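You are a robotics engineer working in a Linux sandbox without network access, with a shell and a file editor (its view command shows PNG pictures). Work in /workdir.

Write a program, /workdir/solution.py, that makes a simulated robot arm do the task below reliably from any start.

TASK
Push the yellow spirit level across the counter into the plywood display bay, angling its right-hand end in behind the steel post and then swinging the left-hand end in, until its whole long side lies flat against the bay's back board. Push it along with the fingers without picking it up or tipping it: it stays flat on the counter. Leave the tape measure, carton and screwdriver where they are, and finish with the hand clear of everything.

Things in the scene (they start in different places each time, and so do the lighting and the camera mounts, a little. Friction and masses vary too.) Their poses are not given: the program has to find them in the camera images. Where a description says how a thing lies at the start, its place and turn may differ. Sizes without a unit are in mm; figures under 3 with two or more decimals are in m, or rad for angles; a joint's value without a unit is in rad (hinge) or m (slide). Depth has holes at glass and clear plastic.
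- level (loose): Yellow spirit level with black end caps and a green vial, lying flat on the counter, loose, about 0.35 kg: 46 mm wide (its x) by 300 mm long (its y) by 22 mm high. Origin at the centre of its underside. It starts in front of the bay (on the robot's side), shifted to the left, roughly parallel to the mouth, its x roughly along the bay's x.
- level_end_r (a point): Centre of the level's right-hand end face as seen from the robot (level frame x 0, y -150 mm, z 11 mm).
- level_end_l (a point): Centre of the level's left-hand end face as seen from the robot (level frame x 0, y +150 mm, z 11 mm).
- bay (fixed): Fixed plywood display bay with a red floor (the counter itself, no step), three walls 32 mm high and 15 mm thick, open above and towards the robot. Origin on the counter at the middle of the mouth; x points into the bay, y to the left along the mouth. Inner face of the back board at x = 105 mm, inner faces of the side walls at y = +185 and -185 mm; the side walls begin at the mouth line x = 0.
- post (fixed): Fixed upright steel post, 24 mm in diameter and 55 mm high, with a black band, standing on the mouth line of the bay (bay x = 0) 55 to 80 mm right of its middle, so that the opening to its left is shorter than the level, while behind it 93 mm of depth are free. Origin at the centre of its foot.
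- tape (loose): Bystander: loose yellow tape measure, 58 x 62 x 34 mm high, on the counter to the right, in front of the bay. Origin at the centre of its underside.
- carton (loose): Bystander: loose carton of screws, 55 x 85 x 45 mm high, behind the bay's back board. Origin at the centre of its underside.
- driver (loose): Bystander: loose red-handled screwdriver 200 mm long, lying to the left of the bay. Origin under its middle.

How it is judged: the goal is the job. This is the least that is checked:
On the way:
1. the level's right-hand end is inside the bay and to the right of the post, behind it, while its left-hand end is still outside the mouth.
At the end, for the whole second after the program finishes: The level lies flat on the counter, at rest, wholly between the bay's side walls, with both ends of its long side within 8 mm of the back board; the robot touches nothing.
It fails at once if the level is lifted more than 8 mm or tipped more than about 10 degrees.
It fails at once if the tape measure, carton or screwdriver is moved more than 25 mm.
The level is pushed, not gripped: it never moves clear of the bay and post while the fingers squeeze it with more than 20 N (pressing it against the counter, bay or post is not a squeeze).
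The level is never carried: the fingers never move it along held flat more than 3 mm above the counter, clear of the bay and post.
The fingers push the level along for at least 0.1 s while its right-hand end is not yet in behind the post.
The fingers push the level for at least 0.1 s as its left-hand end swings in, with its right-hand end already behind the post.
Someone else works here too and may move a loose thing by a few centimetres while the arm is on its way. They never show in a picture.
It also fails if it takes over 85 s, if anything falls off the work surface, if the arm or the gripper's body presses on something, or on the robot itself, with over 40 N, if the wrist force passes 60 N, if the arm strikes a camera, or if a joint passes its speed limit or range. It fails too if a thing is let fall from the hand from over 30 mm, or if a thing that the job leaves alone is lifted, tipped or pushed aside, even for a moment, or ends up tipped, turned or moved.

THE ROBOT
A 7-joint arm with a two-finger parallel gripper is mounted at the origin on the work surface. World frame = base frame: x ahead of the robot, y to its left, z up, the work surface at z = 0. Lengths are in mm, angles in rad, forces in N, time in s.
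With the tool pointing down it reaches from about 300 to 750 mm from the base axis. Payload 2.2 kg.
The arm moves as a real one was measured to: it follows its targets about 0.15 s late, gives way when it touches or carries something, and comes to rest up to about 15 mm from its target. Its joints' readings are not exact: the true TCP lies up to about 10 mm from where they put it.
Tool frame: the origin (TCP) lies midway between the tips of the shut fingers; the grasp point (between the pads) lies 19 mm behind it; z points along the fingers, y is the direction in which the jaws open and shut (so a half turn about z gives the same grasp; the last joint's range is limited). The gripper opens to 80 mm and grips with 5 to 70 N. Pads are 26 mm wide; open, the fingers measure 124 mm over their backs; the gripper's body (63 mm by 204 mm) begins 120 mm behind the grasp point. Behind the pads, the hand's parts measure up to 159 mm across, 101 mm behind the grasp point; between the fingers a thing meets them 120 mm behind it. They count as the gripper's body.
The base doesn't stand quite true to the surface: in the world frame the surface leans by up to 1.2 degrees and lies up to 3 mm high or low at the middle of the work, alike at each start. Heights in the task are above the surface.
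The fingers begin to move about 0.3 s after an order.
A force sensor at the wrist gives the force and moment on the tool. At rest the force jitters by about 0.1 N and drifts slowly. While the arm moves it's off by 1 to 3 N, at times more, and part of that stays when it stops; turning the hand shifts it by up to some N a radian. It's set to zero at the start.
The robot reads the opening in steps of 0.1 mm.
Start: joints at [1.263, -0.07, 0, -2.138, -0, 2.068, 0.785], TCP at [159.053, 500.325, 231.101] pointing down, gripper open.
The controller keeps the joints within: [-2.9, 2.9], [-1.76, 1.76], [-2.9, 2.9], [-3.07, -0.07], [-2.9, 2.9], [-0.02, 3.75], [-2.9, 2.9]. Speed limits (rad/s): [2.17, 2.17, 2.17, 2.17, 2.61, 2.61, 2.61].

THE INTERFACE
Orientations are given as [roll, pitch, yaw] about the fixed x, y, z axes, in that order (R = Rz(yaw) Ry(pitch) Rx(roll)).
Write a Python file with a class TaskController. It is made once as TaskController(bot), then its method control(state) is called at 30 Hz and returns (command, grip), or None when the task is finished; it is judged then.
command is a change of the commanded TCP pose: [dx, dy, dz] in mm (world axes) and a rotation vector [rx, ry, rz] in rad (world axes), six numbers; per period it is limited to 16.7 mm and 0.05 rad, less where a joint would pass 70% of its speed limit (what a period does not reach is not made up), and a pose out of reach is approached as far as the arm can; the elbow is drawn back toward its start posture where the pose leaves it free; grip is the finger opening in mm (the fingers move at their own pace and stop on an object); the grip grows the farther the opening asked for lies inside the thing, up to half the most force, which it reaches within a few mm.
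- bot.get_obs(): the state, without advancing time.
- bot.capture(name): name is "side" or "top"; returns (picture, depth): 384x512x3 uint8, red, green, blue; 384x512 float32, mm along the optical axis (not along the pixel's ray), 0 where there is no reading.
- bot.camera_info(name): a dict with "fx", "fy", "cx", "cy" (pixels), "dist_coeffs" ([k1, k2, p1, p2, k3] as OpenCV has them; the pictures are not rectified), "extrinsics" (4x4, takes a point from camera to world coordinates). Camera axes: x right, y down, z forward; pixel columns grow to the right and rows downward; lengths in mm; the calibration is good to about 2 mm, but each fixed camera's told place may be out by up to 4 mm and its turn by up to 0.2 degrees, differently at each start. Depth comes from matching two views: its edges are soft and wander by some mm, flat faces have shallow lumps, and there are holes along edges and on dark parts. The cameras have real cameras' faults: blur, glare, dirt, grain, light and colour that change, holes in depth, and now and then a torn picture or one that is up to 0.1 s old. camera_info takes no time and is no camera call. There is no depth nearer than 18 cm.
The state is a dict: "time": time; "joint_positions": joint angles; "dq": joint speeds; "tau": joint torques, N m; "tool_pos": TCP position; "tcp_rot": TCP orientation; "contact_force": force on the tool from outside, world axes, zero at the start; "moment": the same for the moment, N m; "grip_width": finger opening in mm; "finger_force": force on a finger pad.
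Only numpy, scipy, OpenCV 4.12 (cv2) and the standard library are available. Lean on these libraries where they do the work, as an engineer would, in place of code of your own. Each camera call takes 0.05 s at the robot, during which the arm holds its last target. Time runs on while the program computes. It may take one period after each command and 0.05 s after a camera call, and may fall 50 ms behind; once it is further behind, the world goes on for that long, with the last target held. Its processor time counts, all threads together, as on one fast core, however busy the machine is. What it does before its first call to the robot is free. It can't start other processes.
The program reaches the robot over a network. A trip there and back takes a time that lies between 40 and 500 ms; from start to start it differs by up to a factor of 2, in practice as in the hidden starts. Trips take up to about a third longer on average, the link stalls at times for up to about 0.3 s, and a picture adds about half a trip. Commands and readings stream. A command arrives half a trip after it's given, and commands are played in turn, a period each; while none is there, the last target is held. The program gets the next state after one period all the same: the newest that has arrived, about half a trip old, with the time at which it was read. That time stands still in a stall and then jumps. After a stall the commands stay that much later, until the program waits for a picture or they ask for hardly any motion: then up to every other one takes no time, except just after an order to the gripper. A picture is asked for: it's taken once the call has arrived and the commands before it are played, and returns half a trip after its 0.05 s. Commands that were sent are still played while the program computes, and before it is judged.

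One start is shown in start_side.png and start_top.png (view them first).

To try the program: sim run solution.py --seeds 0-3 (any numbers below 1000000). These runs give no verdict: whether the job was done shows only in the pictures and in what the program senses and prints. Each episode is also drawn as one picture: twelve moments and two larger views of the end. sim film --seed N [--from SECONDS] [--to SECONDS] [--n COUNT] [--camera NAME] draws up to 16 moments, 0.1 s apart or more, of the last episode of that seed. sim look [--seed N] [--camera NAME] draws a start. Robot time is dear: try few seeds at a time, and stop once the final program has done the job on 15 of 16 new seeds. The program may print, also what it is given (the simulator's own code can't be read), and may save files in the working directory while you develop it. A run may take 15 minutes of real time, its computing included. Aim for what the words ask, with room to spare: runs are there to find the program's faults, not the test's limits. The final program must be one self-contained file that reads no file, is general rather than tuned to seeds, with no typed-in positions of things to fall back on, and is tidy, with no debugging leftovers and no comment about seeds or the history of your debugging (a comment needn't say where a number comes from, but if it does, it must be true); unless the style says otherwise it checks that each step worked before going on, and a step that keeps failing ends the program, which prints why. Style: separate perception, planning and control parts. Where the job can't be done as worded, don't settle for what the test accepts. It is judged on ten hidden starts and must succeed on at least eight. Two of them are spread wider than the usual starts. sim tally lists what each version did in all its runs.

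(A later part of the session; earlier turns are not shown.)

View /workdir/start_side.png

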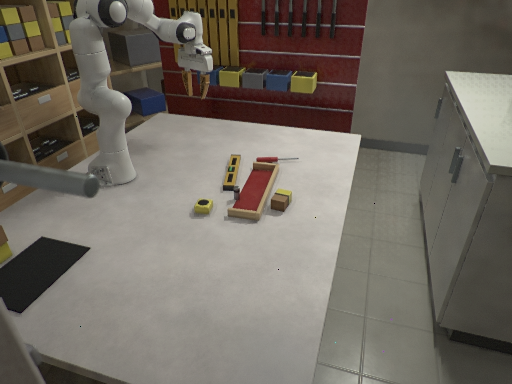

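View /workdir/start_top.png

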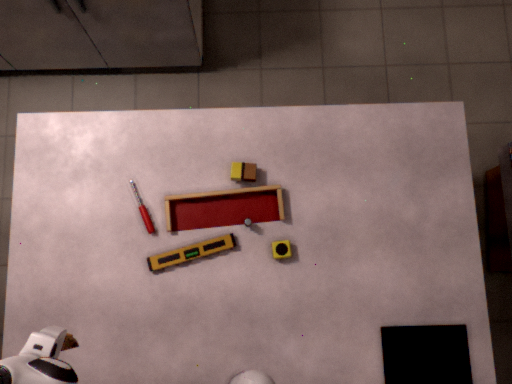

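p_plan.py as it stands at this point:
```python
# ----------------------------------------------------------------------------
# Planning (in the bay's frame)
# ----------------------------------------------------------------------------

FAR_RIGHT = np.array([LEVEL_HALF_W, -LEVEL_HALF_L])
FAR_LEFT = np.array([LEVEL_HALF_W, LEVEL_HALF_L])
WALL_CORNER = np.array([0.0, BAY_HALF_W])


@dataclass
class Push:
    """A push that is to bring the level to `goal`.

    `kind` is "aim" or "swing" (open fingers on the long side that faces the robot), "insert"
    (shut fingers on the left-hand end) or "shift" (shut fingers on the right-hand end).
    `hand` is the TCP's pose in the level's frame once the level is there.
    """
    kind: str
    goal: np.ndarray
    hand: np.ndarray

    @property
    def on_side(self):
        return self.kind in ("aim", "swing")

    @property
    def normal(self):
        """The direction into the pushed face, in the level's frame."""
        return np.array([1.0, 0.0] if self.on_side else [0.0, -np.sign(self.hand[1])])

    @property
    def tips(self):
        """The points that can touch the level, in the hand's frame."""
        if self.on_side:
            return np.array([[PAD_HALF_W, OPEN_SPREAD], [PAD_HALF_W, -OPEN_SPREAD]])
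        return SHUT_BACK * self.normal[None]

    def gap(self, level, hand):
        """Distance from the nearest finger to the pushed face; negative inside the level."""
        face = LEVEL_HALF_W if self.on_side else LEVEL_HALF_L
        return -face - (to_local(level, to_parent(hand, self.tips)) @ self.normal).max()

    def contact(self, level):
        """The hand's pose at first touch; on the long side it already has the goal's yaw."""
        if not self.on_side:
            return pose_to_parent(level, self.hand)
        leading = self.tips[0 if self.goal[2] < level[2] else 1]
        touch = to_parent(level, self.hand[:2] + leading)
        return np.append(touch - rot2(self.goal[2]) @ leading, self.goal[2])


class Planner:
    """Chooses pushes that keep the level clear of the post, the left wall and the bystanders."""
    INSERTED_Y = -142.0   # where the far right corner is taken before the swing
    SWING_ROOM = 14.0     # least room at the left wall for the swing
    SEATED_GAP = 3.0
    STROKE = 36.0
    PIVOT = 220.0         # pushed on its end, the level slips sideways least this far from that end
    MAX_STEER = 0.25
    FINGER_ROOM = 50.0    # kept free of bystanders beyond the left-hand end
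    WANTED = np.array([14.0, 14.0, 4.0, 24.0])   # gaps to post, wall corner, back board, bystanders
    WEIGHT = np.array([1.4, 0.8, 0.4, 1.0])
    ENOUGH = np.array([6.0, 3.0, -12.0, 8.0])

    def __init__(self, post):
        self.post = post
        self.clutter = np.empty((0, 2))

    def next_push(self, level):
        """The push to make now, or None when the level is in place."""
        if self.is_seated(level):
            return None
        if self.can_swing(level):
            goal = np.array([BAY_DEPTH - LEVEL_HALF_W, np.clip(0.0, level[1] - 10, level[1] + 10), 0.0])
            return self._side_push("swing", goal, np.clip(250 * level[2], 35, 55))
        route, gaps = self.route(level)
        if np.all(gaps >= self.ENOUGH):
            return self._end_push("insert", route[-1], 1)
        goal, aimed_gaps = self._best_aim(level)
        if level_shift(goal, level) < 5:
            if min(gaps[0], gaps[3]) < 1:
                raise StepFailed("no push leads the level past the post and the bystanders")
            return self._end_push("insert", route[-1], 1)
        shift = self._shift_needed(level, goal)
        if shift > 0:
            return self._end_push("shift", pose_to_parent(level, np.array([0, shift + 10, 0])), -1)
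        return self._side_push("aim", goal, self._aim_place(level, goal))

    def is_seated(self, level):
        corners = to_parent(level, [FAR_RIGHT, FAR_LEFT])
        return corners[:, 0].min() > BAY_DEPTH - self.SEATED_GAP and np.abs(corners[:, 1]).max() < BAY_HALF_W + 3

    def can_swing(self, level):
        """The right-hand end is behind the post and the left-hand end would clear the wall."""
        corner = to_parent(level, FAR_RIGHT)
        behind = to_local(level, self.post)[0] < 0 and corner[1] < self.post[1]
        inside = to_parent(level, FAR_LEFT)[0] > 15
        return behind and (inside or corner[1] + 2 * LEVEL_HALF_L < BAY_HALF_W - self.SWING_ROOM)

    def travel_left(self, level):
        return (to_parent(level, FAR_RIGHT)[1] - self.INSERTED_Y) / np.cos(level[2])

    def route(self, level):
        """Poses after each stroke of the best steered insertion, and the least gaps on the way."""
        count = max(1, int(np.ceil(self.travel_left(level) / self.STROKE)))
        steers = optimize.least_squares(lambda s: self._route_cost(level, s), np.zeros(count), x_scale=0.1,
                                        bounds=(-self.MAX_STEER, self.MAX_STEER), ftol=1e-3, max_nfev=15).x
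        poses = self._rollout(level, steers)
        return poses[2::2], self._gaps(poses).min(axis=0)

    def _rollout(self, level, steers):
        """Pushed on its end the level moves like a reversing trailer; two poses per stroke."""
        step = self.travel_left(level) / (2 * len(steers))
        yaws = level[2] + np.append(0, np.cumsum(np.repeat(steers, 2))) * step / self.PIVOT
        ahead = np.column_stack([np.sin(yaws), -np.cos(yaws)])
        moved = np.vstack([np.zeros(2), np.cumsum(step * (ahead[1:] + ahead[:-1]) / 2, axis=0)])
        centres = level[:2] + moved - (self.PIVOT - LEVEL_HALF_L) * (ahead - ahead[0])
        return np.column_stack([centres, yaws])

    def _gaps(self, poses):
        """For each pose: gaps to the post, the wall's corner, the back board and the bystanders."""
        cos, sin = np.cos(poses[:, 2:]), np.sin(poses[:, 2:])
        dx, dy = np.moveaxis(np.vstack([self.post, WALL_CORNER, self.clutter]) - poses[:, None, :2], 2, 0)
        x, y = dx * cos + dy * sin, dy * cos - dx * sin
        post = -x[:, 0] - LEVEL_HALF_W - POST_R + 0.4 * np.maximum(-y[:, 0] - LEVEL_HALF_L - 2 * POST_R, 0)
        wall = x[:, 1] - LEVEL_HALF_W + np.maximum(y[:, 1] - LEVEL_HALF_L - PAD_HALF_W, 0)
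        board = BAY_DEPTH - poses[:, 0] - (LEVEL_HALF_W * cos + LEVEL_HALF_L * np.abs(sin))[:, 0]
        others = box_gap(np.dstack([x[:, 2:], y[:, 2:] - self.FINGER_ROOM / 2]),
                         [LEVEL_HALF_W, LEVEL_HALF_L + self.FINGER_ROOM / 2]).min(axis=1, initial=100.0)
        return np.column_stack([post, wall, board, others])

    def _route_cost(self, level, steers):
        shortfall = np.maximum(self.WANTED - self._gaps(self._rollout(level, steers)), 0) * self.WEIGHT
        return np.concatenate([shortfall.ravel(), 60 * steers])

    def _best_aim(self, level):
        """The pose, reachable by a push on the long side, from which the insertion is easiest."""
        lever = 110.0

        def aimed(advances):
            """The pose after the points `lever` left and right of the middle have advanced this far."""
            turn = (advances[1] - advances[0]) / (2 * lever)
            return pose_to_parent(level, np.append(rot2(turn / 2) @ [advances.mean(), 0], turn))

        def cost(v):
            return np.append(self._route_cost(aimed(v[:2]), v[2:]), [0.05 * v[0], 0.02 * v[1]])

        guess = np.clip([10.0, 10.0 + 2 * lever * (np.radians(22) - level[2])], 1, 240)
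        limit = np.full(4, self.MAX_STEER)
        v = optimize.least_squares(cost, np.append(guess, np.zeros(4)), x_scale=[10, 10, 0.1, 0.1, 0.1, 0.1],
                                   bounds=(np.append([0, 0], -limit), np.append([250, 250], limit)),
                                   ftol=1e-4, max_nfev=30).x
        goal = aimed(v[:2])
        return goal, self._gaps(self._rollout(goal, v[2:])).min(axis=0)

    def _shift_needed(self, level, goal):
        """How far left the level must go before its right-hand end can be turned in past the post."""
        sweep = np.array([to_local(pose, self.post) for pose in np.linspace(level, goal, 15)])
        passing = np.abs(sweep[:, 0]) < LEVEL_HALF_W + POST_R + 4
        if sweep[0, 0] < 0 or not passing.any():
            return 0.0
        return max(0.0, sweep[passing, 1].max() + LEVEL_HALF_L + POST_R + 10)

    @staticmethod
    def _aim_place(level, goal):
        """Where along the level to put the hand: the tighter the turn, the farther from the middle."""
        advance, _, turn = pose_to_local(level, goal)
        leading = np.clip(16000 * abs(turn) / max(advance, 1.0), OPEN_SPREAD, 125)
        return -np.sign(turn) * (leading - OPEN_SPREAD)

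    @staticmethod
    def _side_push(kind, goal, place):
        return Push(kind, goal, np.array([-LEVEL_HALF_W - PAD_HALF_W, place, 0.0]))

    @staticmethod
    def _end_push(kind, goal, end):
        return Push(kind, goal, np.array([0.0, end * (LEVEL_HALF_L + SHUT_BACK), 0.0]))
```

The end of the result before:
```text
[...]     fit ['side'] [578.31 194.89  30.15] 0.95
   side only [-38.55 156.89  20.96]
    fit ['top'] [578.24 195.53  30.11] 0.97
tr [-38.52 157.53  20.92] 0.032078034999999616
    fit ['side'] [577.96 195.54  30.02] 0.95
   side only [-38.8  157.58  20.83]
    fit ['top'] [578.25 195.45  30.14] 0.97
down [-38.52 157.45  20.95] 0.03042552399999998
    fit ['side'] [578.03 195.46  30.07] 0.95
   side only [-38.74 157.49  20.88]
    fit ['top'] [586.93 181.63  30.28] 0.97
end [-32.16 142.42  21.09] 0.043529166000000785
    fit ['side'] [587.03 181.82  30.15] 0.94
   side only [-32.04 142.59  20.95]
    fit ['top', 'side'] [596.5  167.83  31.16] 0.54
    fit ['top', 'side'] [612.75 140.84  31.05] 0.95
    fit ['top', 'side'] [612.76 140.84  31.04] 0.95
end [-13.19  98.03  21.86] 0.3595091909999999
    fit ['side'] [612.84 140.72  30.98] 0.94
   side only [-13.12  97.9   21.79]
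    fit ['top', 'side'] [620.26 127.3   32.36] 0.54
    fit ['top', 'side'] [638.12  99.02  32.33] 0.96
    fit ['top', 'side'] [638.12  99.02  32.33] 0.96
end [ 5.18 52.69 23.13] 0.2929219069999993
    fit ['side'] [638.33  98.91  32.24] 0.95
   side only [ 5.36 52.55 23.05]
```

```bash
cd /workdir; cat > p_ctrl.py <<'E'
# ----------------------------------------------------------------------------
# Control (generators that yield one command per period)
# ----------------------------------------------------------------------------

class Arm:
    """Moves the TCP between targets (x, y, z, yaw, lean); a lean points the fingers forward.

    Joint friction leaves the arm short of what it is told, so a slow trim is added to the
    commands until the readings lie on the path.
    """
    PERIOD = 1 / 30
    TURN_SPEED = 0.7
    TRIM_GAIN = 2.0
    TRIM_DEADBAND = np.array([0.5, 0.5, 0.8, 0.003])
    TRIM_LIMIT = np.array([15.0, 15.0, 15.0, 0.06])
    STEP_LIMIT = np.array([14.0, 14.0, 8.0, 0.04, 0.02])

    def __init__(self, state):
        self.state, self.stale = state, 0
        self.forces = deque([np.asarray(state["contact_force"])], maxlen=3)
        self.grip = 80.0
        self.target = self.measured
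        self.sent = self.measured
        self.trim = np.zeros(5)
        self.path = deque([self.target] * 17, maxlen=17)

    def update(self, state):
        self.stale = self.stale + 1 if state["time"] == self.state["time"] else 0
        self.state = state
        self.forces.append(np.asarray(state["contact_force"]))

    @property
    def measured(self):
        _, pitch, yaw = self.state["tcp_rot"]
        return np.append(self.state["tool_pos"], [yaw, -pitch])

    @property
    def force(self):
        return np.mean(self.forces, axis=0)

    def move(self, goal, speed, limit=None, zero=None, ease=True):
        """Move straight to `goal`.  Returns True if stopped by a force of `limit` over `zero`."""
        start, zero = self.target, self.force if zero is None else zero
        change = goal - start
        duration = max(np.linalg.norm(change[:3]) / speed, np.abs(change[3:]).max() / self.TURN_SPEED, 0.25)
        count = int(np.ceil(duration / self.PERIOD))
        for u in np.arange(1, count + 1) / count:
            while limit and self.stale > 2:
                yield np.zeros(6)
            yield self._command(start + change * (u * u * (3 - 2 * u) if ease else u))
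            if self._pressed(limit, zero):
                return True
        return False

    def settle(self, tolerance, timeout, limit=None, zero=None):
        """Hold the target until the arm is there and nearly still.  Returns as `move` does."""
        recent = deque(maxlen=4)
        for _ in range(int(timeout / self.PERIOD)):
            yield self._command(self.target)
            if self._pressed(limit, zero):
                return True
            recent.append(self.measured[:3])
            still = len(recent) == 4 and self.stale < 2 and np.linalg.norm(recent[-1] - recent[0]) < 0.6
            error = self.measured - self.target
            if still and np.linalg.norm(error[:3]) < tolerance and abs(error[3]) < tolerance / 150:
                break
        return False

    def reach(self, goal, speed, tolerance, limit=None, zero=None):
        """Move and settle.  Returns True if stopped by a force."""
        zero = self.force if zero is None else zero
        if (yield from self.move(goal, speed, limit, zero)) or (yield from self.settle(tolerance, 1.2, limit, zero)):
            return True
        if np.linalg.norm(self.measured[:3] - goal[:3]) > 12:
            raise StepFailed(f"the arm cannot reach {np.round(goal[:3])}")
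        return False

    def _pressed(self, limit, zero):
        """Test the force, and when it is too high give up the part of the path not yet travelled."""
        if not limit or np.linalg.norm(self.force - zero) < limit:
            return False
        self.target = np.append(self.measured[:3], self.target[3:])
        self.path.extend([self.target] * self.path.maxlen)
        return True

    def _command(self, target):
        self.target = target
        self.path.append(target)
        past = np.array(self.path)[:-4, :4]
        if not self.stale and np.linalg.norm(target[:3] - past[0, :3]) < 45:
            # The readings lag by an unknown time, so compare them with the nearest recent target.
            errors = past - self.measured[:4]
            error = np.append(errors[np.linalg.norm(errors[:, :3], axis=1).argmin(), :3],
                              errors[np.abs(errors[:, 3]).argmin(), 3])
            error -= np.clip(error, -self.TRIM_DEADBAND, self.TRIM_DEADBAND)
            self.trim[:4] = np.clip(self.trim[:4] + self.TRIM_GAIN * self.PERIOD * error,
                                    -self.TRIM_LIMIT, self.TRIM_LIMIT)
        step = np.clip(target + self.trim - self.sent, -self.STEP_LIMIT, self.STEP_LIMIT)
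        before, self.sent = self.sent, self.sent + step
        old, new = (Rotation.from_euler("ZY", [pose[3], -pose[4]]) for pose in (before, self.sent))
        return np.append(step[:3], (new * old.inv()).as_rotvec())


class TaskController:
    """Runs the job: look, plan a push, put the fingers down, push, lift, until the level is in."""
    OPEN, SHUT = 80.0, 2.0
    TRAVEL_HEIGHT, SLOW_HEIGHT, PUSH_HEIGHT = 70.0, 38.0, 8.0
    STANDOFF = 28.0
    PUSH_SPEED, PUSH_LIMIT, LANDING_LIMIT = 42.0, 8.0, 6.0
    MAX_OFFSET = 24.0
    MAX_ROUNDS, TIME_LIMIT = 14, 82.0

    def __init__(self, bot):
        self.perception = Perception(bot)
        self.arm = self.planner = self.level = None
        self.offset = np.zeros(2)   # the hand's place in the bay's frame, less where the joints put it
        self.counter_offset = None  # the counter's height by touch, less its height in the top camera
        self.lean = 0.0
        self.job = self._run()

    def control(self, state):
        if self.arm is None:
            self.arm = Arm(state)
        self.arm.update(state)
        try:
            if state["time"] > self.TIME_LIMIT:
                raise StepFailed("out of time")
            command = next(self.job, None)
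        except StepFailed as failure:
            print(f"Stopped: {failure}.")
            return None
        return None if command is None else (command, self.arm.grip)

    def _run(self):
        self.level = self.perception.survey()
        self.planner = Planner(self.perception.post)
        try:
            yield from self._work()
        except StepFailed:
            yield from self._lift()
            raise
        print("The level lies against the back board.")

    def _work(self):
        for _ in range(self.MAX_ROUNDS):
            push = self.planner.next_push(self.level)
            if push is None:
                yield from self._withdraw()
                if self.planner.is_seated(self.level):
                    return
            elif (yield from self._hover(push)):
                if (yield from self._land(push)):
                    yield from (self._push_side(push) if push.on_side else self._push_end(push))
                    yield from self._back_off(push)
                yield from self._lift()
                self._look(self.level)
        raise StepFailed(f"the level is not in place after {self.MAX_ROUNDS} tries")

    # Frames

    def _hand(self):
        """The hand's pose in the bay's frame."""
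        hand = pose_to_local(self.perception.bay, self.arm.measured[[0, 1, 3]])
        return hand + np.append(self.offset, 0)

    def _target(self, hand, height):
        """The arm target that puts the hand at a pose in the bay's frame, its tips `height` above the counter."""
        x, y, yaw = pose_to_parent(self.perception.bay, hand - np.append(self.offset, 0))
        top = self.perception.top
        # Until it has been touched, the counter is taken to pass through z = 0 at the bay.
        offset = -top.counter_z(self.perception.bay[:2]) if self.counter_offset is None else self.counter_offset
        z = top.counter_z(np.array([x, y])) + offset + height + PAD_HALF_W * np.sin(self.lean)
        return np.array([x, y, z, yaw, self.lean])

    def _standoff(self, push):
        hand = push.contact(self.level)
        return hand - np.append(self.STANDOFF * rot2(self.level[2]) @ push.normal, 0)

    def _look(self, expected):
        """Update the level's pose; return how far it has moved since the last look."""
        before, self.level = self.level, self.perception.level(expected)
        return level_shift(before, self.level)

    # Steps

    def _hover(self, push):
        """Bring the fingers above the start of a push.  False if the plan no longer holds."""
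        self.arm.grip = self.OPEN if push.on_side else self.SHUT
        hands = np.array([self._standoff(push), pose_to_parent(push.goal, push.hand)])
        radius = np.linalg.norm(to_parent(self.perception.bay, hands[:, :2]), axis=1).max()
        self.lean = np.clip((radius - 690) / 400, 0, 0.3)
        goal = self._target(hands[0], self.TRAVEL_HEIGHT)
        far = np.linalg.norm(goal[:3] - self.arm.target[:3]) > 350
        yield from self.arm.reach(goal, 230 if far else 160, 5.0)
        for _ in range(20):
            if abs(self.arm.state["grip_width"] - self.arm.grip) < 4:
                break
            yield from self.arm.settle(0.0, 0.1)
        else:
            raise StepFailed("the fingers do not reach their opening")
        moved = self._look(self.level)
        self.planner.clutter = self.perception.clutter(self.level)
        return moved < 4

    def _land(self, push):
        """Lower the fingers beside the level.  False if they meet something or the level has moved."""
        hand, zero = self._standoff(push), self.arm.force
        yield from self.arm.move(self._target(hand, self.SLOW_HEIGHT), 70)
        if self.counter_offset is None and not (yield from self._touch_counter(hand, zero)):
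            return False
        touching = self.arm.target[2] < self._target(hand, self.PUSH_HEIGHT)[2]
        if (yield from self.arm.reach(self._target(hand, self.PUSH_HEIGHT), 32, 2.0,
                                      None if touching else self.LANDING_LIMIT, zero)):
            self.counter_offset = None
            return False
        return self._look(self.level) < 5

    def _touch_counter(self, hand, zero):
        """Measure the counter's height by touch.  False if the fingers meet something higher."""
        if not (yield from self.arm.move(self._target(hand, -25), 20, 4.0, zero, ease=False)):
            raise StepFailed("the fingers do not find the counter")
        error = self.arm.measured[2] - self._target(hand, 0)[2]
        if error > 15 or self._look(self.level) > 5:
            return False
        self.counter_offset = error - self.perception.top.counter_z(self.perception.bay[:2])
        return True

    def _stroke(self, push, hand, expected, speed, zero):
        """Push to `hand` and look.  False if blocked, or if the level is not at the fingers."""
        blocked = yield from self.arm.reach(self._target(hand, self.PUSH_HEIGHT), speed, 2.5, self.PUSH_LIMIT, zero)
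        if blocked:
            yield from self.arm.settle(5.0, 0.3)
        moved = self._look(expected)
        gap = push.gap(self.level, self._hand())
        if blocked or (gap > 0 and moved < 2.5):
            return not blocked
        # The fingers are on the pushed face, which tells where they really are.
        offset = self.offset + gap * rot2(self.level[2]) @ push.normal
        if np.linalg.norm(offset) > self.MAX_OFFSET:
            return False
        self.offset = offset
        return True

    def _push_side(self, push):
        """The open fingers, held at the goal's yaw, advance like a fence that the level lines up on."""
        zero, first = self.arm.force, self.level
        start, end = push.contact(first), pose_to_parent(push.goal, push.hand)
        length = np.linalg.norm((end - start)[:2])
        forward = np.append(rot2(end[2])[:, 0], 0)
        direction = (end - start) / length if length > 20 else forward
        if push.kind == "swing":
            strokes = [(18, self.PUSH_SPEED), (-5, 16), (-9, 12)]
        else:
            strokes = [(16, self.PUSH_SPEED), (0, 25), (0, 25)]
        if push.gap(first, end - strokes[0][0] * direction) < -20:
            yield from self.arm.move(self._target(start - 6 * direction, self.PUSH_HEIGHT), 50, self.PUSH_LIMIT, zero)
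        for short, speed in strokes:
            expected = first + (push.goal - first) * np.clip(1 - short / max(length, 1.0), 0, 1)
            if not (yield from self._stroke(push, end - short * direction, expected, speed, zero)):
                return
            if short <= 0 and (self.planner.is_seated(self.level) if push.kind == "swing"
                               else push.gap(self.level, end) > -2.5):
                return

    def _push_end(self, push):
        """The shut fingers push the end in short strokes; an insertion is steered anew for each."""
        zero, first = self.arm.force, self.level
        for _ in range(12):
            if level_shift(first, self.level) < 2.5:
                goal = pose_to_parent(self.level, np.append(10 * push.normal, 0))
            else:
                goal = self.planner.next_stroke(push, self.level)
            if goal is None:
                return
            # The fingers do not slide on the face, so they keep their present place across it.
            across = to_local(self.level, self._hand()[:2])[0]
            if abs(across) > LEVEL_HALF_W - 6:
                return
            hand = pose_to_parent(goal, push.hand + [np.clip(across, -7, 7), 0, 0])
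            if not (yield from self._stroke(push, hand, goal, self.PUSH_SPEED, zero)):
                return

    def _back_off(self, push):
        """Leave the pushed face before lifting, so that the fingers cannot drag the level up."""
        hand = self._hand() - np.append(14 * rot2(self.level[2]) @ push.normal, 0)
        yield from self.arm.move(self._target(hand, self.PUSH_HEIGHT + 2), 40)
        yield from self.arm.settle(5.0, 0.5)

    def _lift(self):
        goal = self.arm.target.copy()
        goal[2] = max(goal[2], self._target(self._hand(), self.TRAVEL_HEIGHT)[2])
        yield from self.arm.move(goal, 100)
        yield from self.arm.settle(10.0, 0.25)

    def _withdraw(self):
        """Take the hand up and aside, and look at the result."""
        self.lean = 0.0
        yield from self.arm.reach(self._target(np.array([-160.0, 220.0, 0.0]), 160), 180, 8.0)
        self._look(self.level)
E
python3 - <<'E'
s=open('/workdir/p_plan.py').read()
s=s.replace('''    def is_seated(self, level):''','''    def next_stroke(self, push, level):
        """Where the next stroke of an end push should take the level, or None to end the push."""
        if push.kind == "shift":
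            left = pose_to_local(level, push.goal)[1]
            return pose_to_parent(level, np.array([0, min(left, self.STROKE), 0])) if left > 4 else None
        if self.travel_left(level) < 4:
            return None
        route, gaps = self.route(level)
        before_post = to_local(level, self.post)[1] < -LEVEL_HALF_L
        return None if (before_post and gaps[0] < 1) or gaps[3] < 1 else route[0]

    def is_seated(self, level):''')
open('/workdir/p_plan.py','w').write(s)
s=open('/workdir/p_ctrl.py').read()
s=s.replace('''        self.planner = Planner(self.perception.post)
''','''        self.planner = Planner(self.perception.post)
        self.planner.clutter = self.perception.clutter(self.level)
''')
open('/workdir/p_ctrl.py','w').write(s)
E
cat > p_dev.py <<'E'


import pickle, time as _t
np.set_printoptions(precision=1, suppress=True, linewidth=200)
_Base = TaskController
_D = np.array([1, 1, 57.3])
class _Rec:
    def __init__(s, bot): s.bot = bot; s.pics = []
    def camera_info(s, n): return s.bot.camera_info(n)
    def capture(s, n):
        r = s.bot.capture(n); s.pics.append((n, r[0], r[1].astype('f2'))); return r
_fp = fit_patterns; _M = []
def fit_patterns(v, p):
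    r = _fp(v, p); _M.append('%s%.2f' % (''.join(f.camera.name[0] for f, _ in v), r[1])); return r
class TaskController(_Base):
    def __init__(s, bot):
        s.rec = _Rec(bot); s.log = []; s.tag = ''; s.fmax = 0; s.looks = []
        super().__init__(s.rec)
    def control(s, st):
        r = super().control(st)
        s.log.append((s.tag, st, s.arm.target.copy(), s.arm.trim.copy()))
        s.fmax = max(s.fmax, np.linalg.norm(st['contact_force']))
        if r is None:
            if s.level is not None: print('END corners', to_parent(s.level, [FAR_RIGHT, FAR_LEFT]).ravel())
            pickle.dump(dict(log=s.log, pics=s.rec.pics, looks=s.looks, bay=s.perception.bay, post=s.perception.post, info={n: s.rec.camera_info(n) for n in ('top', 'side')}), open('/workdir/data/r_%d_%d.pkl' % tuple(s.perception.bay[:2]), 'wb'))
        return r
    def _look(s, e):
        m = super()._look(e); h = s._hand()
        s.looks.append((s.tag, s.arm.state['time'], s.level, h, len(s.rec.pics)))
        g = s.planner._gaps(s.level[None])[0]
        print('  %4.1f %-6s L' % (s.arm.state['time'], s.tag), s.level * _D, 'hand', pose_to_local(s.level, h) * _D, 'z%.1f' % (s.arm.measured[2] - s._target(h, 0)[2]), 'off', s.offset, 'gaps', g.round(), 'F%.0f' % s.fmax, ' '.join(_M)); _M.clear(); s.fmax = 0
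        return m
    def _hover(s, p):
        if not s.looks: print('bay', s.perception.bay * _D, 'post', s.perception.post, 'level', s.level * _D, 'side', s.perception.side.shift)
        s.tag = 'hover'; print(p.kind, p.goal * _D, p.hand)
        return (yield from super()._hover(p))
    def _land(s, p):
        s.tag = 'land'; r = yield from super()._land(p); s.tag = p.kind; return r
    def _back_off(s, p):
        s.tag = 'back'; yield from super()._back_off(p)
E
cat > build.sh <<'E'
cat p_head.py p_perc.py p_plan.py p_ctrl.py > solution.py; cat solution.py p_dev.py > dev.py
E
sh build.sh; sim run dev.py --seeds 0-1
```

```text
seed 0: ran (51.98 s, 0.42 s of it while the program computed)
  peaks (forces smoothed over 0.04 s; joint_speed as a share of its limit): {'wrist_N': 8.18, 'joint_speed': 0.23}
  printed:
    bay [572.4 -21.  -12.4] post [  0.  -59.7] level [-79.7 144.7  12.2] side [-4.4 -2.5]
    aim [-29.8 159.3  20.5] [-36.  -0.   0.]
       4.6 hover  L [-79.6 145.1  12.4] hand [-70.7  -2.1   8.7] z70.7 off [0. 0.] gaps [-51.  63. 130.  69.] F3 tt0.89 t0.94 s0.92 s0.92 ts0.91
       7.8 land   L [-79.7 145.   12.4] hand [-69.9  -1.4   7.7] z1.2 off [0. 0.] gaps [-52.  63. 130.  74.] F6 ts0.91
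       9.6 land   L [-79.7 145.   12.4] hand [-66.8  -0.4   7.9] z5.9 off [0. 0.] gaps [-52.  63. 130.  74.] F8 ts0.91
      12.7 aim    L [-50.  155.5  20.7] hand [-33.8  -0.9  -0.4] z6.9 off [0. 0.] gaps [12. 34. 80. 52.] F2 ts0.87
      14.2 aim    L [-31.4 160.1  21.2] hand [-35.2  -0.7  -0.8] z7.7 off [-2.4 -0.9] gaps [32. 15. 61. 33.] F1 ts0.89
      16.4 back   L [-30.9 159.7  21.2] hand [-47.5   1.3  -0.4] z73.4 off [-3.7 -1.4] gaps [32. 15. 60. 33.] F2 ts0.89
    insert [ 34.7 -10.5  20.7] [  0. 156.   0.]
      18.8 hover  L [-31.1 159.7  20.8] hand [ -3.6 183.2   1.3] z71.9 off [-3.7 -1.4] gaps [31. 15. 61. 32.] F2 t0.88
      21.7 land   L [-30.9 159.3  21. ] hand [  1.8 184.7   0.1] z9.3 off [-3.7 -1.4] gaps [31. 15. 61. 35.] F2 t0.92
      24.1 insert L [-28.1 150.1  20.6] hand [  0.1 156.6   0.4] z8.1 off [-3.7 -1.4] gaps [26. 16. 59. 35.] F2 t0.88
      25.7 insert L [-16.3 119.   20.9] hand [ -0.5 155.4   0.2] z8.4 off [-3.4 -2. ] gaps [14. 16. 46. 35.] F2 t0.81 t0.81
      27.2 insert L [-4.1 86.3 21. ] hand [ -0.6 156.2   0.2] z8.4 off [-3.6 -1.5] gaps [14. 16. 34. 36.] F2 t0.79 t0.79
      28.8 insert L [ 8.4 53.6 20.9] hand [ -1.2 156.2   0.3] z8.5 off [-3.6 -1.6] gaps [13. 16. 22. 36.] F2 t0.80 t0.80
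      30.1 insert L [20.5 21.9 20.8] hand [ -2.2 155.5   0.3] z8.5 off [-3.5 -1.8] gaps [13. 16. 10. 37.] F2 t0.84
      31.7 insert L [ 31.6 -10.1  20.8] hand [ -1.5 155.6   0.1] z8.5 off [-3.7 -1.4] gaps [12. 47. -1. 58.] F1 t0.87
      33.6 back   L [ 31.5 -10.1  20.9] hand [  7.1 169.6   1.1] z73.5 off [-3.8 -1. ] gaps [12. 48. -1. 58.] F2 t0.92
    swing [82.  -0.1  0. ] [-36.  55.   0.]
      35.9 hover  L [31.2 -9.5 21. ] hand [-82.9  63.8 -20.9] z72.1 off [-3.8 -1. ] gaps [12. 47. -1. 58.] F4 ts0.92
      38.1 land   L [31.2 -9.3 21. ] hand [-79.   62.3 -21. ] z9.6 off [-3.8 -1. ] gaps [12. 47. -2. 56.] F2 ts0.90
      42.1 swing  L [68.9 -3.9 -0.4] hand [-35.7  55.6   0.3] z5.9 off [-3.8 -1. ] gaps [ 34. -68.  12.  50.] F2 ts0.91
      45.2 swing  L [82.6 -3.1  0.2] hand [-35.   58.8  -0.5] z8.4 off [-4.3 -1. ] gaps [ 48. -79.  -1.  50.] F3 ts0.88
      47.5 back   L [82.7 -3.1  0.2] hand [-44.3  60.8  -0.4] z71.5 off [-5.7 -1. ] gaps [ 48. -80.  -1.  50.] F4 ts0.90
      50.3 back   L [82.8 -3.4  0.3] hand [-242.1  225.    -0.6] z160.2 off [-5.7 -1. ] gaps [ 48. -79.  -1.  51.] F4 t0.82 t0.82
    The level lies against the back board.
    END corners [ 106.5 -153.3  105.1  146.7]
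seed 1: ran (54.3 s, 0.34 s of it while the program computed)
  peaks (forces smoothed over 0.04 s; joint_speed as a share of its limit): {'wrist_N': 8.14, 'joint_speed': 0.3}
  printed:
    bay [641.4  46.1   9.2] post [  0.  -68.1] level [-85.1 144.1  10.6] side [ 5.1 -8.4]
    aim [-30.1 159.1  19.9] [-36.   -0.4   0. ]
       4.7 hover  L [-85.2 144.9  10.6] hand [-70.7  -3.    9.4] z70.7 off [0. 0.] gaps [-59.  68. 140.  72.] F2 tt0.91 t0.97 s0.93 s0.93 ts0.92
       7.8 land   L [-85.2 144.9  10.6] hand [-70.5  -2.4   9. ] z1.8 off [0. 0.] gaps [-59.  68. 140.  74.] F6 ts0.90
       9.7 land   L [-85.1 144.9  10.6] hand [-66.7  -2.3   8.9] z6.0 off [0. 0.] gaps [-59.  68. 140.  74.] F9 ts0.89
      12.9 aim    L [-50.7 153.8  17.9] hand [-32.7  -1.    2.3] z6.7 off [0. 0.] gaps [ 6. 35. 88. 53.] F3 ts0.96
      14.6 aim    L [-31.9 159.2  21. ] hand [-34.8  -0.6  -0.6] z8.0 off [-4.8 -1.6] gaps [36. 16. 62. 40.] F2 ts0.97
      15.4 aim    L [-30.4 159.6  20.9] hand [-37.8  -0.5  -0.5] z7.9 off [-6.4 -2.2] gaps [37. 14. 61. 38.] F2 ts0.96
      17.7 back   L [-30.4 159.7  20.9] hand [-48.1   0.1  -0.6] z74.0 off [-6.4 -2.2] gaps [38. 14. 60. 38.] F2 ts0.94
    insert [ 34.2 -10.1  20.6] [  0. 156.   0.]
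      20.4 hover  L [-30.3 159.9  20.8] hand [  0.  182.1   0.2] z70.4 off [-6.4 -2.2] gaps [38. 14. 60. 38.] F2 t0.97
      22.4 land   L [-30.3 160.   20.9] hand [  1.3 183.8   0.1] z9.1 off [-6.4 -2.2] gaps [38. 14. 60. 38.] F2 t0.97
      24.5 insert L [-30.  159.1  20.8] hand [  3.4 146.7   0.1] z8.5 off [-6.4 -2.2] gaps [37. 14. 60. 37.] F2 t0.97
      25.4 insert L [-26.9 150.8  20.6] hand [  3.  156.    0.3] z7.9 off [-9.7  6.5] gaps [33. 14. 58. 37.] F3 t0.97
      26.7 insert L [-15.7 119.9  20.4] hand [  2.9 155.7   0.4] z7.9 off [-9.8  6.5] gaps [19. 14. 47. 37.] F3 t0.97
      28.1 insert L [-5.  88.6 20.5] hand [  2.6 155.6   0. ] z8.0 off [-9.9  6.8] gaps [15. 15. 36. 38.] F4 t0.97
      29.8 insert L [ 5.7 55.6 20.8] hand [  3.  155.8  -0.2] z8.9 off [-10.    7.2] gaps [14. 18. 25. 45.] F4 t0.96
      31.2 insert L [17.  23.2 20.4] hand [  4.1 155.1   0.5] z9.1 off [-10.1   7.4] gaps [13. 17. 14. 60.] F2 t0.96
      33.5 insert L [29.1 -8.7 19.5] hand [  4.  155.6   1. ] z9.0 off [-10.4   8.3] gaps [12. 44.  4. 84.] F3 t0.96
      35.3 back   L [29.3 -8.9 19.4] hand [  9.  167.5   2. ] z69.2 off [-10.5   8.7] gaps [12. 43.  4. 84.] F3 t0.96
    swing [82.  0.  0.] [-36.  55.   0.]
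      37.6 hover  L [29.1 -8.4 19.3] hand [-79.7  63.5 -19.2] z69.6 off [-10.5   8.7] gaps [12. 43.  5. 83.] F3 ts0.96
      40.8 land   L [29.2 -8.5 19.3] hand [-78.2  63.1 -19.5] z9.4 off [-10.5   8.7] gaps [12. 43.  5. 83.] F2 ts0.96
      44.9 swing  L [69.4 -3.5 -1.2] hand [-38.3  53.4   1. ] z6.3 off [-10.5   8.7] gaps [ 33. -72.   9.  82.] F3 ts0.94
      47.9 swing  L [83.3 -1.7 -0.1] hand [-35.4  57.5  -0. ] z8.8 off [-9.   8.6] gaps [ 48. -83.  -2.  84.] F5 ts0.89
      50.2 back   L [83.5 -1.8 -0.3] hand [-43.   57.9   0.1] z73.4 off [-9.7  8.6] gaps [ 48. -84.  -2.  84.] F5 ts0.90
      52.6 back   L [82.9 -1.7 -0.1] hand [-247.7  222.     0.5] z162.3 off [-9.7  8.6] gaps [ 48. -83.  -1.  83.] F2 t0.90
    The level lies against the back board.
    END corners [ 105.8 -151.8  106.1  148.2]
seed 0 drawn, picture: /workdir/pics/film_9_0.png
seed 1 drawn, picture: /workdir/pics/film_9_1.png
2 run
```

View /workdir/pics/film_9_0.png

```bash
cd /workdir; ls data; cat > v4.py <<'E'
import pickle,numpy as np,sys
np.set_printoptions(precision=1,suppress=True,linewidth=200)
d=pickle.load(open(sys.argv[1],'rb')); a,b,k=float(sys.argv[2]),float(sys.argv[3]),int(sys.argv[4])
for tag,st,t,trim in d['log'][::k]:
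    if a<st['time']<b: print(tag,round(st['time'],2),t[:3],'err',st['tool_pos']-t[:3],round((st['tcp_rot'][2]-t[3])*57.3,1),'trim',trim[:4]*[1,1,1,57.3],'F',st['contact_force'])
E
python3 v4.py data/r_641_46.pkl 37 49 4
```

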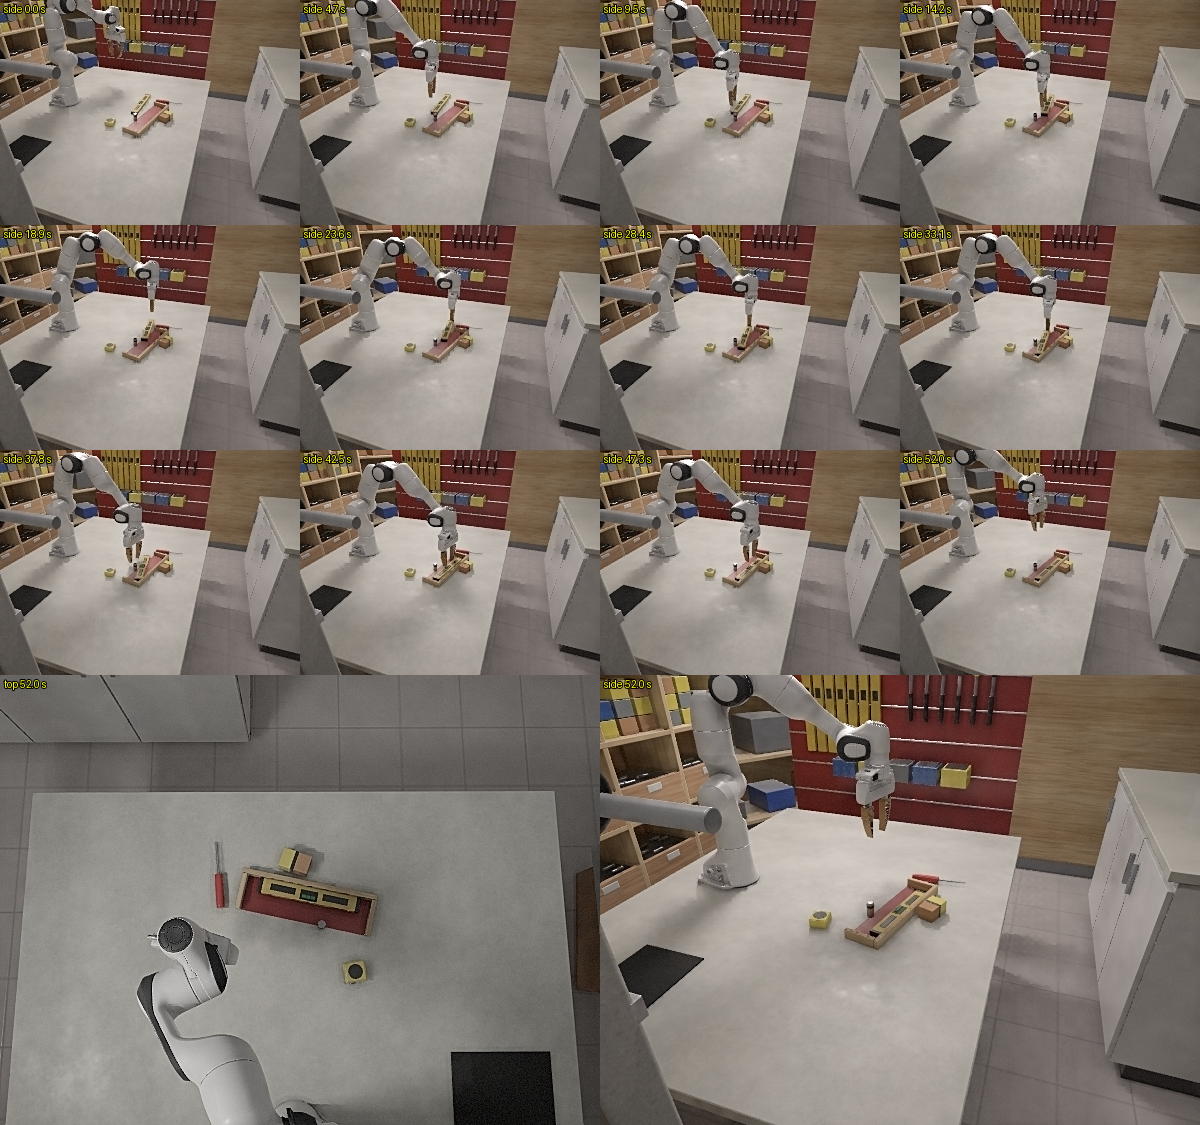

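```text
e1.pkl
g_1799219125109.pkl
g_1799219125478.pkl
g_1799219125662.pkl
g_1799219125714.pkl
g_1799219131401.pkl
g_1799219131706.pkl
r_572_-21.pkl
r_641_46.pkl
hover 37.08 [585.3  52.   71.4] err [-4.6 -1.6 -2.6] 0.5 trim [-0.5  3.4  2.  -1.1] F [-0.8 -0.2  0.4]
hover 37.22 [585.3  52.   71.4] err [-4.4 -0.2 -2.3] 0.5 trim [ 0.5  3.4  2.4 -1.2] F [-0.6 -0.3  0.1]
hover 37.36 [585.3  52.   71.4] err [-4.1  0.8 -1.8] 0.3 trim [ 1.5  3.4  2.8 -1.3] F [-0.8  0.1  0.3]
hover 37.49 [585.3  52.   71.4] err [-3.4  1.3 -1.2] 0.2 trim [ 2.4  3.2  3.  -1.3] F [-0.5  0.   0.2]
land 37.62 [585.3  52.1  70.9] err [-2.3  1.4  0. ] 0.1 trim [ 3.   3.   3.  -1.3] F [-0.5  0.1  0.4]
land 38.2 [585.2  52.2  62.1] err [-0.8  1.3 10. ] 0.0 trim [ 3.1  2.8  3.  -1.3] F [-0.6  0.1  0.2]
land 38.34 [585.2  52.5  48.7] err [-0.7  1.1 23.3] 0.0 trim [ 3.2  2.5  3.  -1.3] F [-0.7 -0.1  0.2]
land 38.46 [585.1  52.6  39.9] err [-1.4  0.9 30.3] 0.0 trim [ 3.4  2.3  3.  -1.3] F [-0.8  0.6  1.2]
land 38.6 [585.1  52.6  38.5] err [-2.3  0.6 20.1] -0.0 trim [ 3.8  2.1  3.  -1.3] F [-0.5 -0.2  0.1]
land 38.74 [585.1  52.6  35. ] err [-2.2  0.3  8.9] 0.0 trim [ 4.3  2.1  2.9 -1.3] F [-0.9 -0.2 -0.2]
land 38.86 [585.1  52.6  29.7] err [-1.6  0.2  9.2] -0.0 trim [ 4.7  2.1  2.9 -1.3] F [-0.8 -0.2 -0.6]
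land 38.92 [585.1  52.6  23.6] err [-1.3  0.2 15.2] -0.0 trim [ 4.8  2.1  2.9 -1.3] F [-0.9 -0.   0.5]
land 38.92 [585.1  52.6  23.6] err [-1.3  0.2 15.2] -0.0 trim [ 4.8  2.1  2.9 -1.3] F [-0.9 -0.   0.5]
land 39.27 [585.1  52.6  19.1] err [-0.9  0.4 14.4] -0.0 trim [ 4.8  2.1  2.9 -1.3] F [-1.   0.   0.2]
land 39.4 [585.1  52.6  13.8] err [-0.7  0.4 18.3] -0.0 trim [ 4.9  2.1  2.9 -1.3] F [-1.   0.2  0.7]
land 39.52 [585.1  52.6  10.3] err [-0.7  0.5 19.1] -0.0 trim [ 5.   2.1  2.9 -1.3] F [-0.8 -0.2  0.3]
land 39.67 [585.1  52.6   9.4] err [-0.7  0.6 17.1] -0.0 trim [ 5.   2.   2.9 -1.3] F [-0.6  0.1  0.5]
land 39.81 [585.1  52.6   9.4] err [-0.7  0.7 13.5] -0.1 trim [ 5.1  2.   2.2 -1.3] F [-0.6  0.3  0.8]
land 39.85 [585.1  52.6   9.4] err [-0.7  0.7 11.8] -0.1 trim [ 5.1  2.   1.7 -1.3] F [-1.2 -0.   0.4]
land 40.08 [585.1  52.6   9.4] err [-0.8  0.7  3.6] -0.1 trim [ 5.2  1.9  1.1 -1.3] F [-1.  -0.3 -0.2]
land 40.2 [585.1  52.6   9.4] err [-0.6  0.8  2.8] -0.1 trim [ 5.3  1.8  0.6 -1.3] F [-0.7  0.2  0.5]
land 40.33 [585.1  52.6   9.4] err [-0.5  0.9  2.8] -0.1 trim [ 5.3  1.7  0.  -1.3] F [-0.9 -0.1  0.3]
land 40.47 [585.1  52.6   9.4] err [-0.4  1.   2.8] -0.1 trim [ 5.3  1.6 -0.5 -1.3] F [-0.8  0.   0.4]
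land 40.6 [585.1  52.6   9.4] err [-0.5  1.1  2.5] -0.2 trim [ 5.3  1.5 -1.  -1.3] F [-0.7  0.   0.4]
land 40.72 [585.1  52.6   9.4] err [-0.5  1.1  2. ] -0.2 trim [ 5.3  1.3 -1.4 -1.3] F [-0.6  0.   0.3]
swing 41.46 [586.2  53.3   9.4] err [-1.5  0.2 -0.2] -0.2 trim [ 5.3  1.2 -1.6 -1.3] F [-0.6 -0.1  0.7]
swing 41.59 [592.7  56.9   9.5] err [-8.  -3.4 -0.3] -0.2 trim [ 5.3  1.1 -1.6 -1.3] F [-0.7 -0.   0.4]
swing 41.75 [600.5  61.4   9.6] err [-15.8  -7.8  -0.3] -0.2 trim [ 5.3  1.  -1.6 -1.3] F [-0.8 -0.1  0.5]
swing 41.88 [604.3  63.5   9.6] err [-18.2  -8.5   0. ] -0.2 trim [ 5.4  0.9 -1.6 -1.3] F [-1.2 -0.9  0.2]
swing 42.01 [605.4  64.    9.6] err [-12.4  -4.6   1.4] -0.2 trim [ 5.6  0.6 -1.7 -1.2] F [-1.1  0.1  0.6]
swing 42.15 [608.4  65.3   9.7] err [-5.7 -1.   1.3] -0.2 trim [ 5.7  0.3 -1.9 -1.2] F [-0.5  0.2  1. ]
swing 42.27 [613.   67.3   9.7] err [-6.2 -2.  -0.7] -0.2 trim [ 5.7  0.2 -1.9 -1.2] F [-1.3 -0.6  1.4]
swing 42.42 [618.9  69.9   9.8] err [-10.3  -4.3  -1.8] -0.2 trim [ 5.7  0.2 -1.7 -1.2] F [-1.8  0.   0.3]
swing 42.53 [625.7  72.9   9.8] err [-14.   -6.4  -1.3] -0.2 trim [ 5.7  0.2 -1.6 -1.2] F [-1.4  0.   0.4]
swing 42.68 [633.1  76.1   9.9] err [-14.7  -7.   -0.8] -0.2 trim [ 5.6  0.2 -1.6 -1.2] F [-1.5 -0.3  0.5]
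swing 42.83 [640.7  79.4  10. ] err [-15.5  -7.1  -0.7] -0.1 trim [ 5.7  0.3 -1.6 -1.2] F [-1.5 -0.4 -0. ]
swing 42.94 [648.3  82.7  10.1] err [-16.9  -7.8  -0.6] -0.1 trim [ 5.6  0.3 -1.6 -1.2] F [-1.7 -0.3  0.1]
swing 43.09 [655.5  85.8  10.1] err [-15.6  -7.3  -0.5] -0.2 trim [ 5.6  0.3 -1.6 -1.2] F [-1.6 -0.3 -0.1]
swing 43.2 [661.8  88.6  10.2] err [-15.8  -7.4  -0.5] -0.2 trim [ 5.6  0.3 -1.6 -1.2] F [-1.6  0.  -0.1]
swing 43.36 [667.1  90.9  10.3] err [-12.3  -5.9  -0.5] -0.2 trim [ 5.5  0.3 -1.6 -1.2] F [-1.6 -0.4  0.8]
swing 43.48 [671.   92.6  10.3] err [-9.6 -4.7 -0.5] -0.2 trim [ 5.5  0.4 -1.6 -1.2] F [-1.5 -0.3  0.8]
swing 43.62 [673.1  93.5  10.3] err [-5.8 -3.1 -0.5] -0.2 trim [ 5.5  0.4 -1.6 -1.2] F [-2.2 -0.7  1.1]
swing 43.73 [673.3  93.7  10.3] err [-2.2 -1.6 -0.6] -0.3 trim [ 5.5  0.4 -1.6 -1.2] F [-2.  -0.6  1. ]
swing 43.89 [673.3  93.7  10.3] err [ 1.9 -0.  -0.9] -0.4 trim [ 5.4  0.4 -1.5 -1.1] F [-1.7 -0.9  1.1]
swing 44.01 [673.3  93.7  10.3] err [ 3.5  0.6 -1.3] -0.4 trim [ 4.7  0.4 -1.5 -1.1] F [-2.  -0.5  1.1]
swing 44.15 [673.3  93.7  10.3] err [ 3.8  0.7 -1.7] -0.3 trim [ 3.9  0.3 -1.3 -1. ] F [-1.9 -0.3  0.8]
swing 44.29 [673.3  93.7  10.3] err [ 3.7  0.8 -1.6] -0.3 trim [ 3.   0.3 -1.  -1. ] F [-2.1 -0.5  0.6]
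swing 44.42 [673.3  93.7  10.3] err [ 3.7  0.7 -1.6] -0.3 trim [ 2.1  0.2 -0.8 -1. ] F [-1.9 -0.5  0.8]
swing 44.54 [673.3  93.7  10.3] err [ 3.7  0.7 -1.7] -0.3 trim [ 1.3  0.1 -0.6 -0.9] F [-1.8 -0.4  0.7]
swing 44.69 [673.3  93.7  10.3] err [ 3.7  0.7 -1.7] -0.3 trim [ 0.4  0.1 -0.3 -0.9] F [-1.7 -0.5  0.5]
swing 44.82 [673.3  93.7  10.3] err [ 3.7  0.7 -1.7] -0.2 trim [-0.4  0.  -0.1 -0.9] F [-1.7 -0.7  0.4]
swing 45.37 [673.5  93.7  10.3] err [ 3.5  0.6 -1.7] -0.2 trim [-1.3 -0.   0.1 -0.9] F [-1.4 -0.6  0.5]
swing 45.48 [674.5  94.2  10.3] err [ 2.5  0.2 -1.7] -0.2 trim [-2.1 -0.1  0.4 -0.8] F [-1.5 -0.6  0.4]
swing 45.61 [676.3  95.   10.3] err [ 0.7 -0.6 -1.7] -0.2 trim [-2.7 -0.1  0.6 -0.8] F [-1.4 -0.7  0.5]
swing 45.77 [678.6  96.1  10.4] err [-1.7 -1.3 -1.8] -0.2 trim [-3.  -0.1  0.8 -0.8] F [-1.6 -0.9  0.3]
swing 45.9 [681.4  97.3  10.4] err [-4.6 -2.  -1.8] -0.1 trim [-3.  -0.1  1.1 -0.8] F [-1.7 -0.8  0.3]
swing 46.03 [684.2  98.6  10.4] err [-7.5 -2.7 -1.8] -0.1 trim [-3.  -0.1  1.3 -0.8] F [-1.9 -0.8  0.2]
swing 46.14 [687.   99.9  10.5] err [-9.9 -3.1 -1.3] -0.0 trim [-3.  -0.2  1.5 -0.8] F [-2.  -0.5 -0.5]
swing 46.28 [689.5 101.1  10.5] err [-11.2  -2.7   0.5] 0.0 trim [-2.9 -0.4  1.5 -0.8] F [-1.8 -0.5 -0.2]
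swing 46.4 [691.4 102.   10.5] err [-11.5  -2.6   1.5] 0.0 trim [-2.7 -0.8  1.3 -0.8] F [-1.8 -0.1 -0.2]
swing 46.55 [692.6 102.5  10.5] err [-10.5  -2.4   1.5] 0.0 trim [-2.4 -1.2  1.1 -0.8] F [-2.2 -0.5  0.6]
swing 46.69 [692.9 102.6  10.5] err [-8.4 -1.7  1.5] 0.0 trim [-2.  -1.4  0.9 -0.8] F [-1.8 -0.4  0.4]
swing 46.83 [692.9 102.6  10.5] err [-6.7 -1.4  1.5] -0.0 trim [-1.3 -1.4  0.7 -0.8] F [-2.4 -0.7  1. ]
swing 46.97 [692.9 102.6  10.5] err [-5.5 -1.3  1.5] -0.0 trim [-0.5 -1.4  0.5 -0.8] F [-2.7 -0.8  1.3]
swing 47.09 [692.9 102.6  10.5] err [-4.8 -1.1  1.2] -0.0 trim [ 0.6 -1.3  0.3 -0.8] F [-2.3 -0.6  1.2]
swing 47.23 [692.9 102.6  10.5] err [-4.3 -1.1  1. ] -0.0 trim [ 1.6 -1.1  0.3 -0.8] F [-2.8 -0.7  1.3]
swing 47.36 [692.9 102.6  10.5] err [-3.5 -1.   0.9] -0.0 trim [ 2.5 -1.   0.3 -0.8] F [-2.7 -0.9  1.2]
swing 47.47 [692.9 102.6  10.5] err [-2.8 -0.8  0.8] -0.0 trim [ 3.2 -0.9  0.2 -0.8] F [-3.4 -0.9  1.7]
swing 47.61 [692.9 102.6  10.5] err [-2.8 -0.8  0.8] -0.1 trim [ 3.8 -0.8  0.2 -0.8] F [-3.5 -1.2  1.4]
swing 47.77 [692.9 102.6  10.5] err [-2.7 -0.8  0.8] -0.1 trim [ 4.4 -0.7  0.2 -0.8] F [-3.9 -0.9  1.9]
back 47.9 [692.7 102.6  10.6] err [-2.4 -0.8  0.8] -0.2 trim [ 5.  -0.7  0.2 -0.8] F [-4.2 -1.2  1.9]
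back 48.52 [687.5 101.7  11.1] err [2.9 0.2 0.2] -0.2 trim [ 5.5 -0.6  0.2 -0.8] F [-4.6 -1.1  2.4]
back 48.64 [680.2 100.3  12. ] err [10.2  1.5 -0.6] -0.1 trim [ 5.6 -0.6  0.2 -0.8] F [-4.5 -1.3  2.1]
back 48.77 [676.4  99.6  12.4] err [13.9  2.2 -1. ] -0.1 trim [ 5.6 -0.6  0.2 -0.8] F [-4.2 -1.1  2.3]
back 48.92 [676.4  99.6  12.4] err [13.   2.1 -1.8] -0.1 trim [ 5.6 -0.6  0.2 -0.8] F [-0.4  0.   0.6]
```

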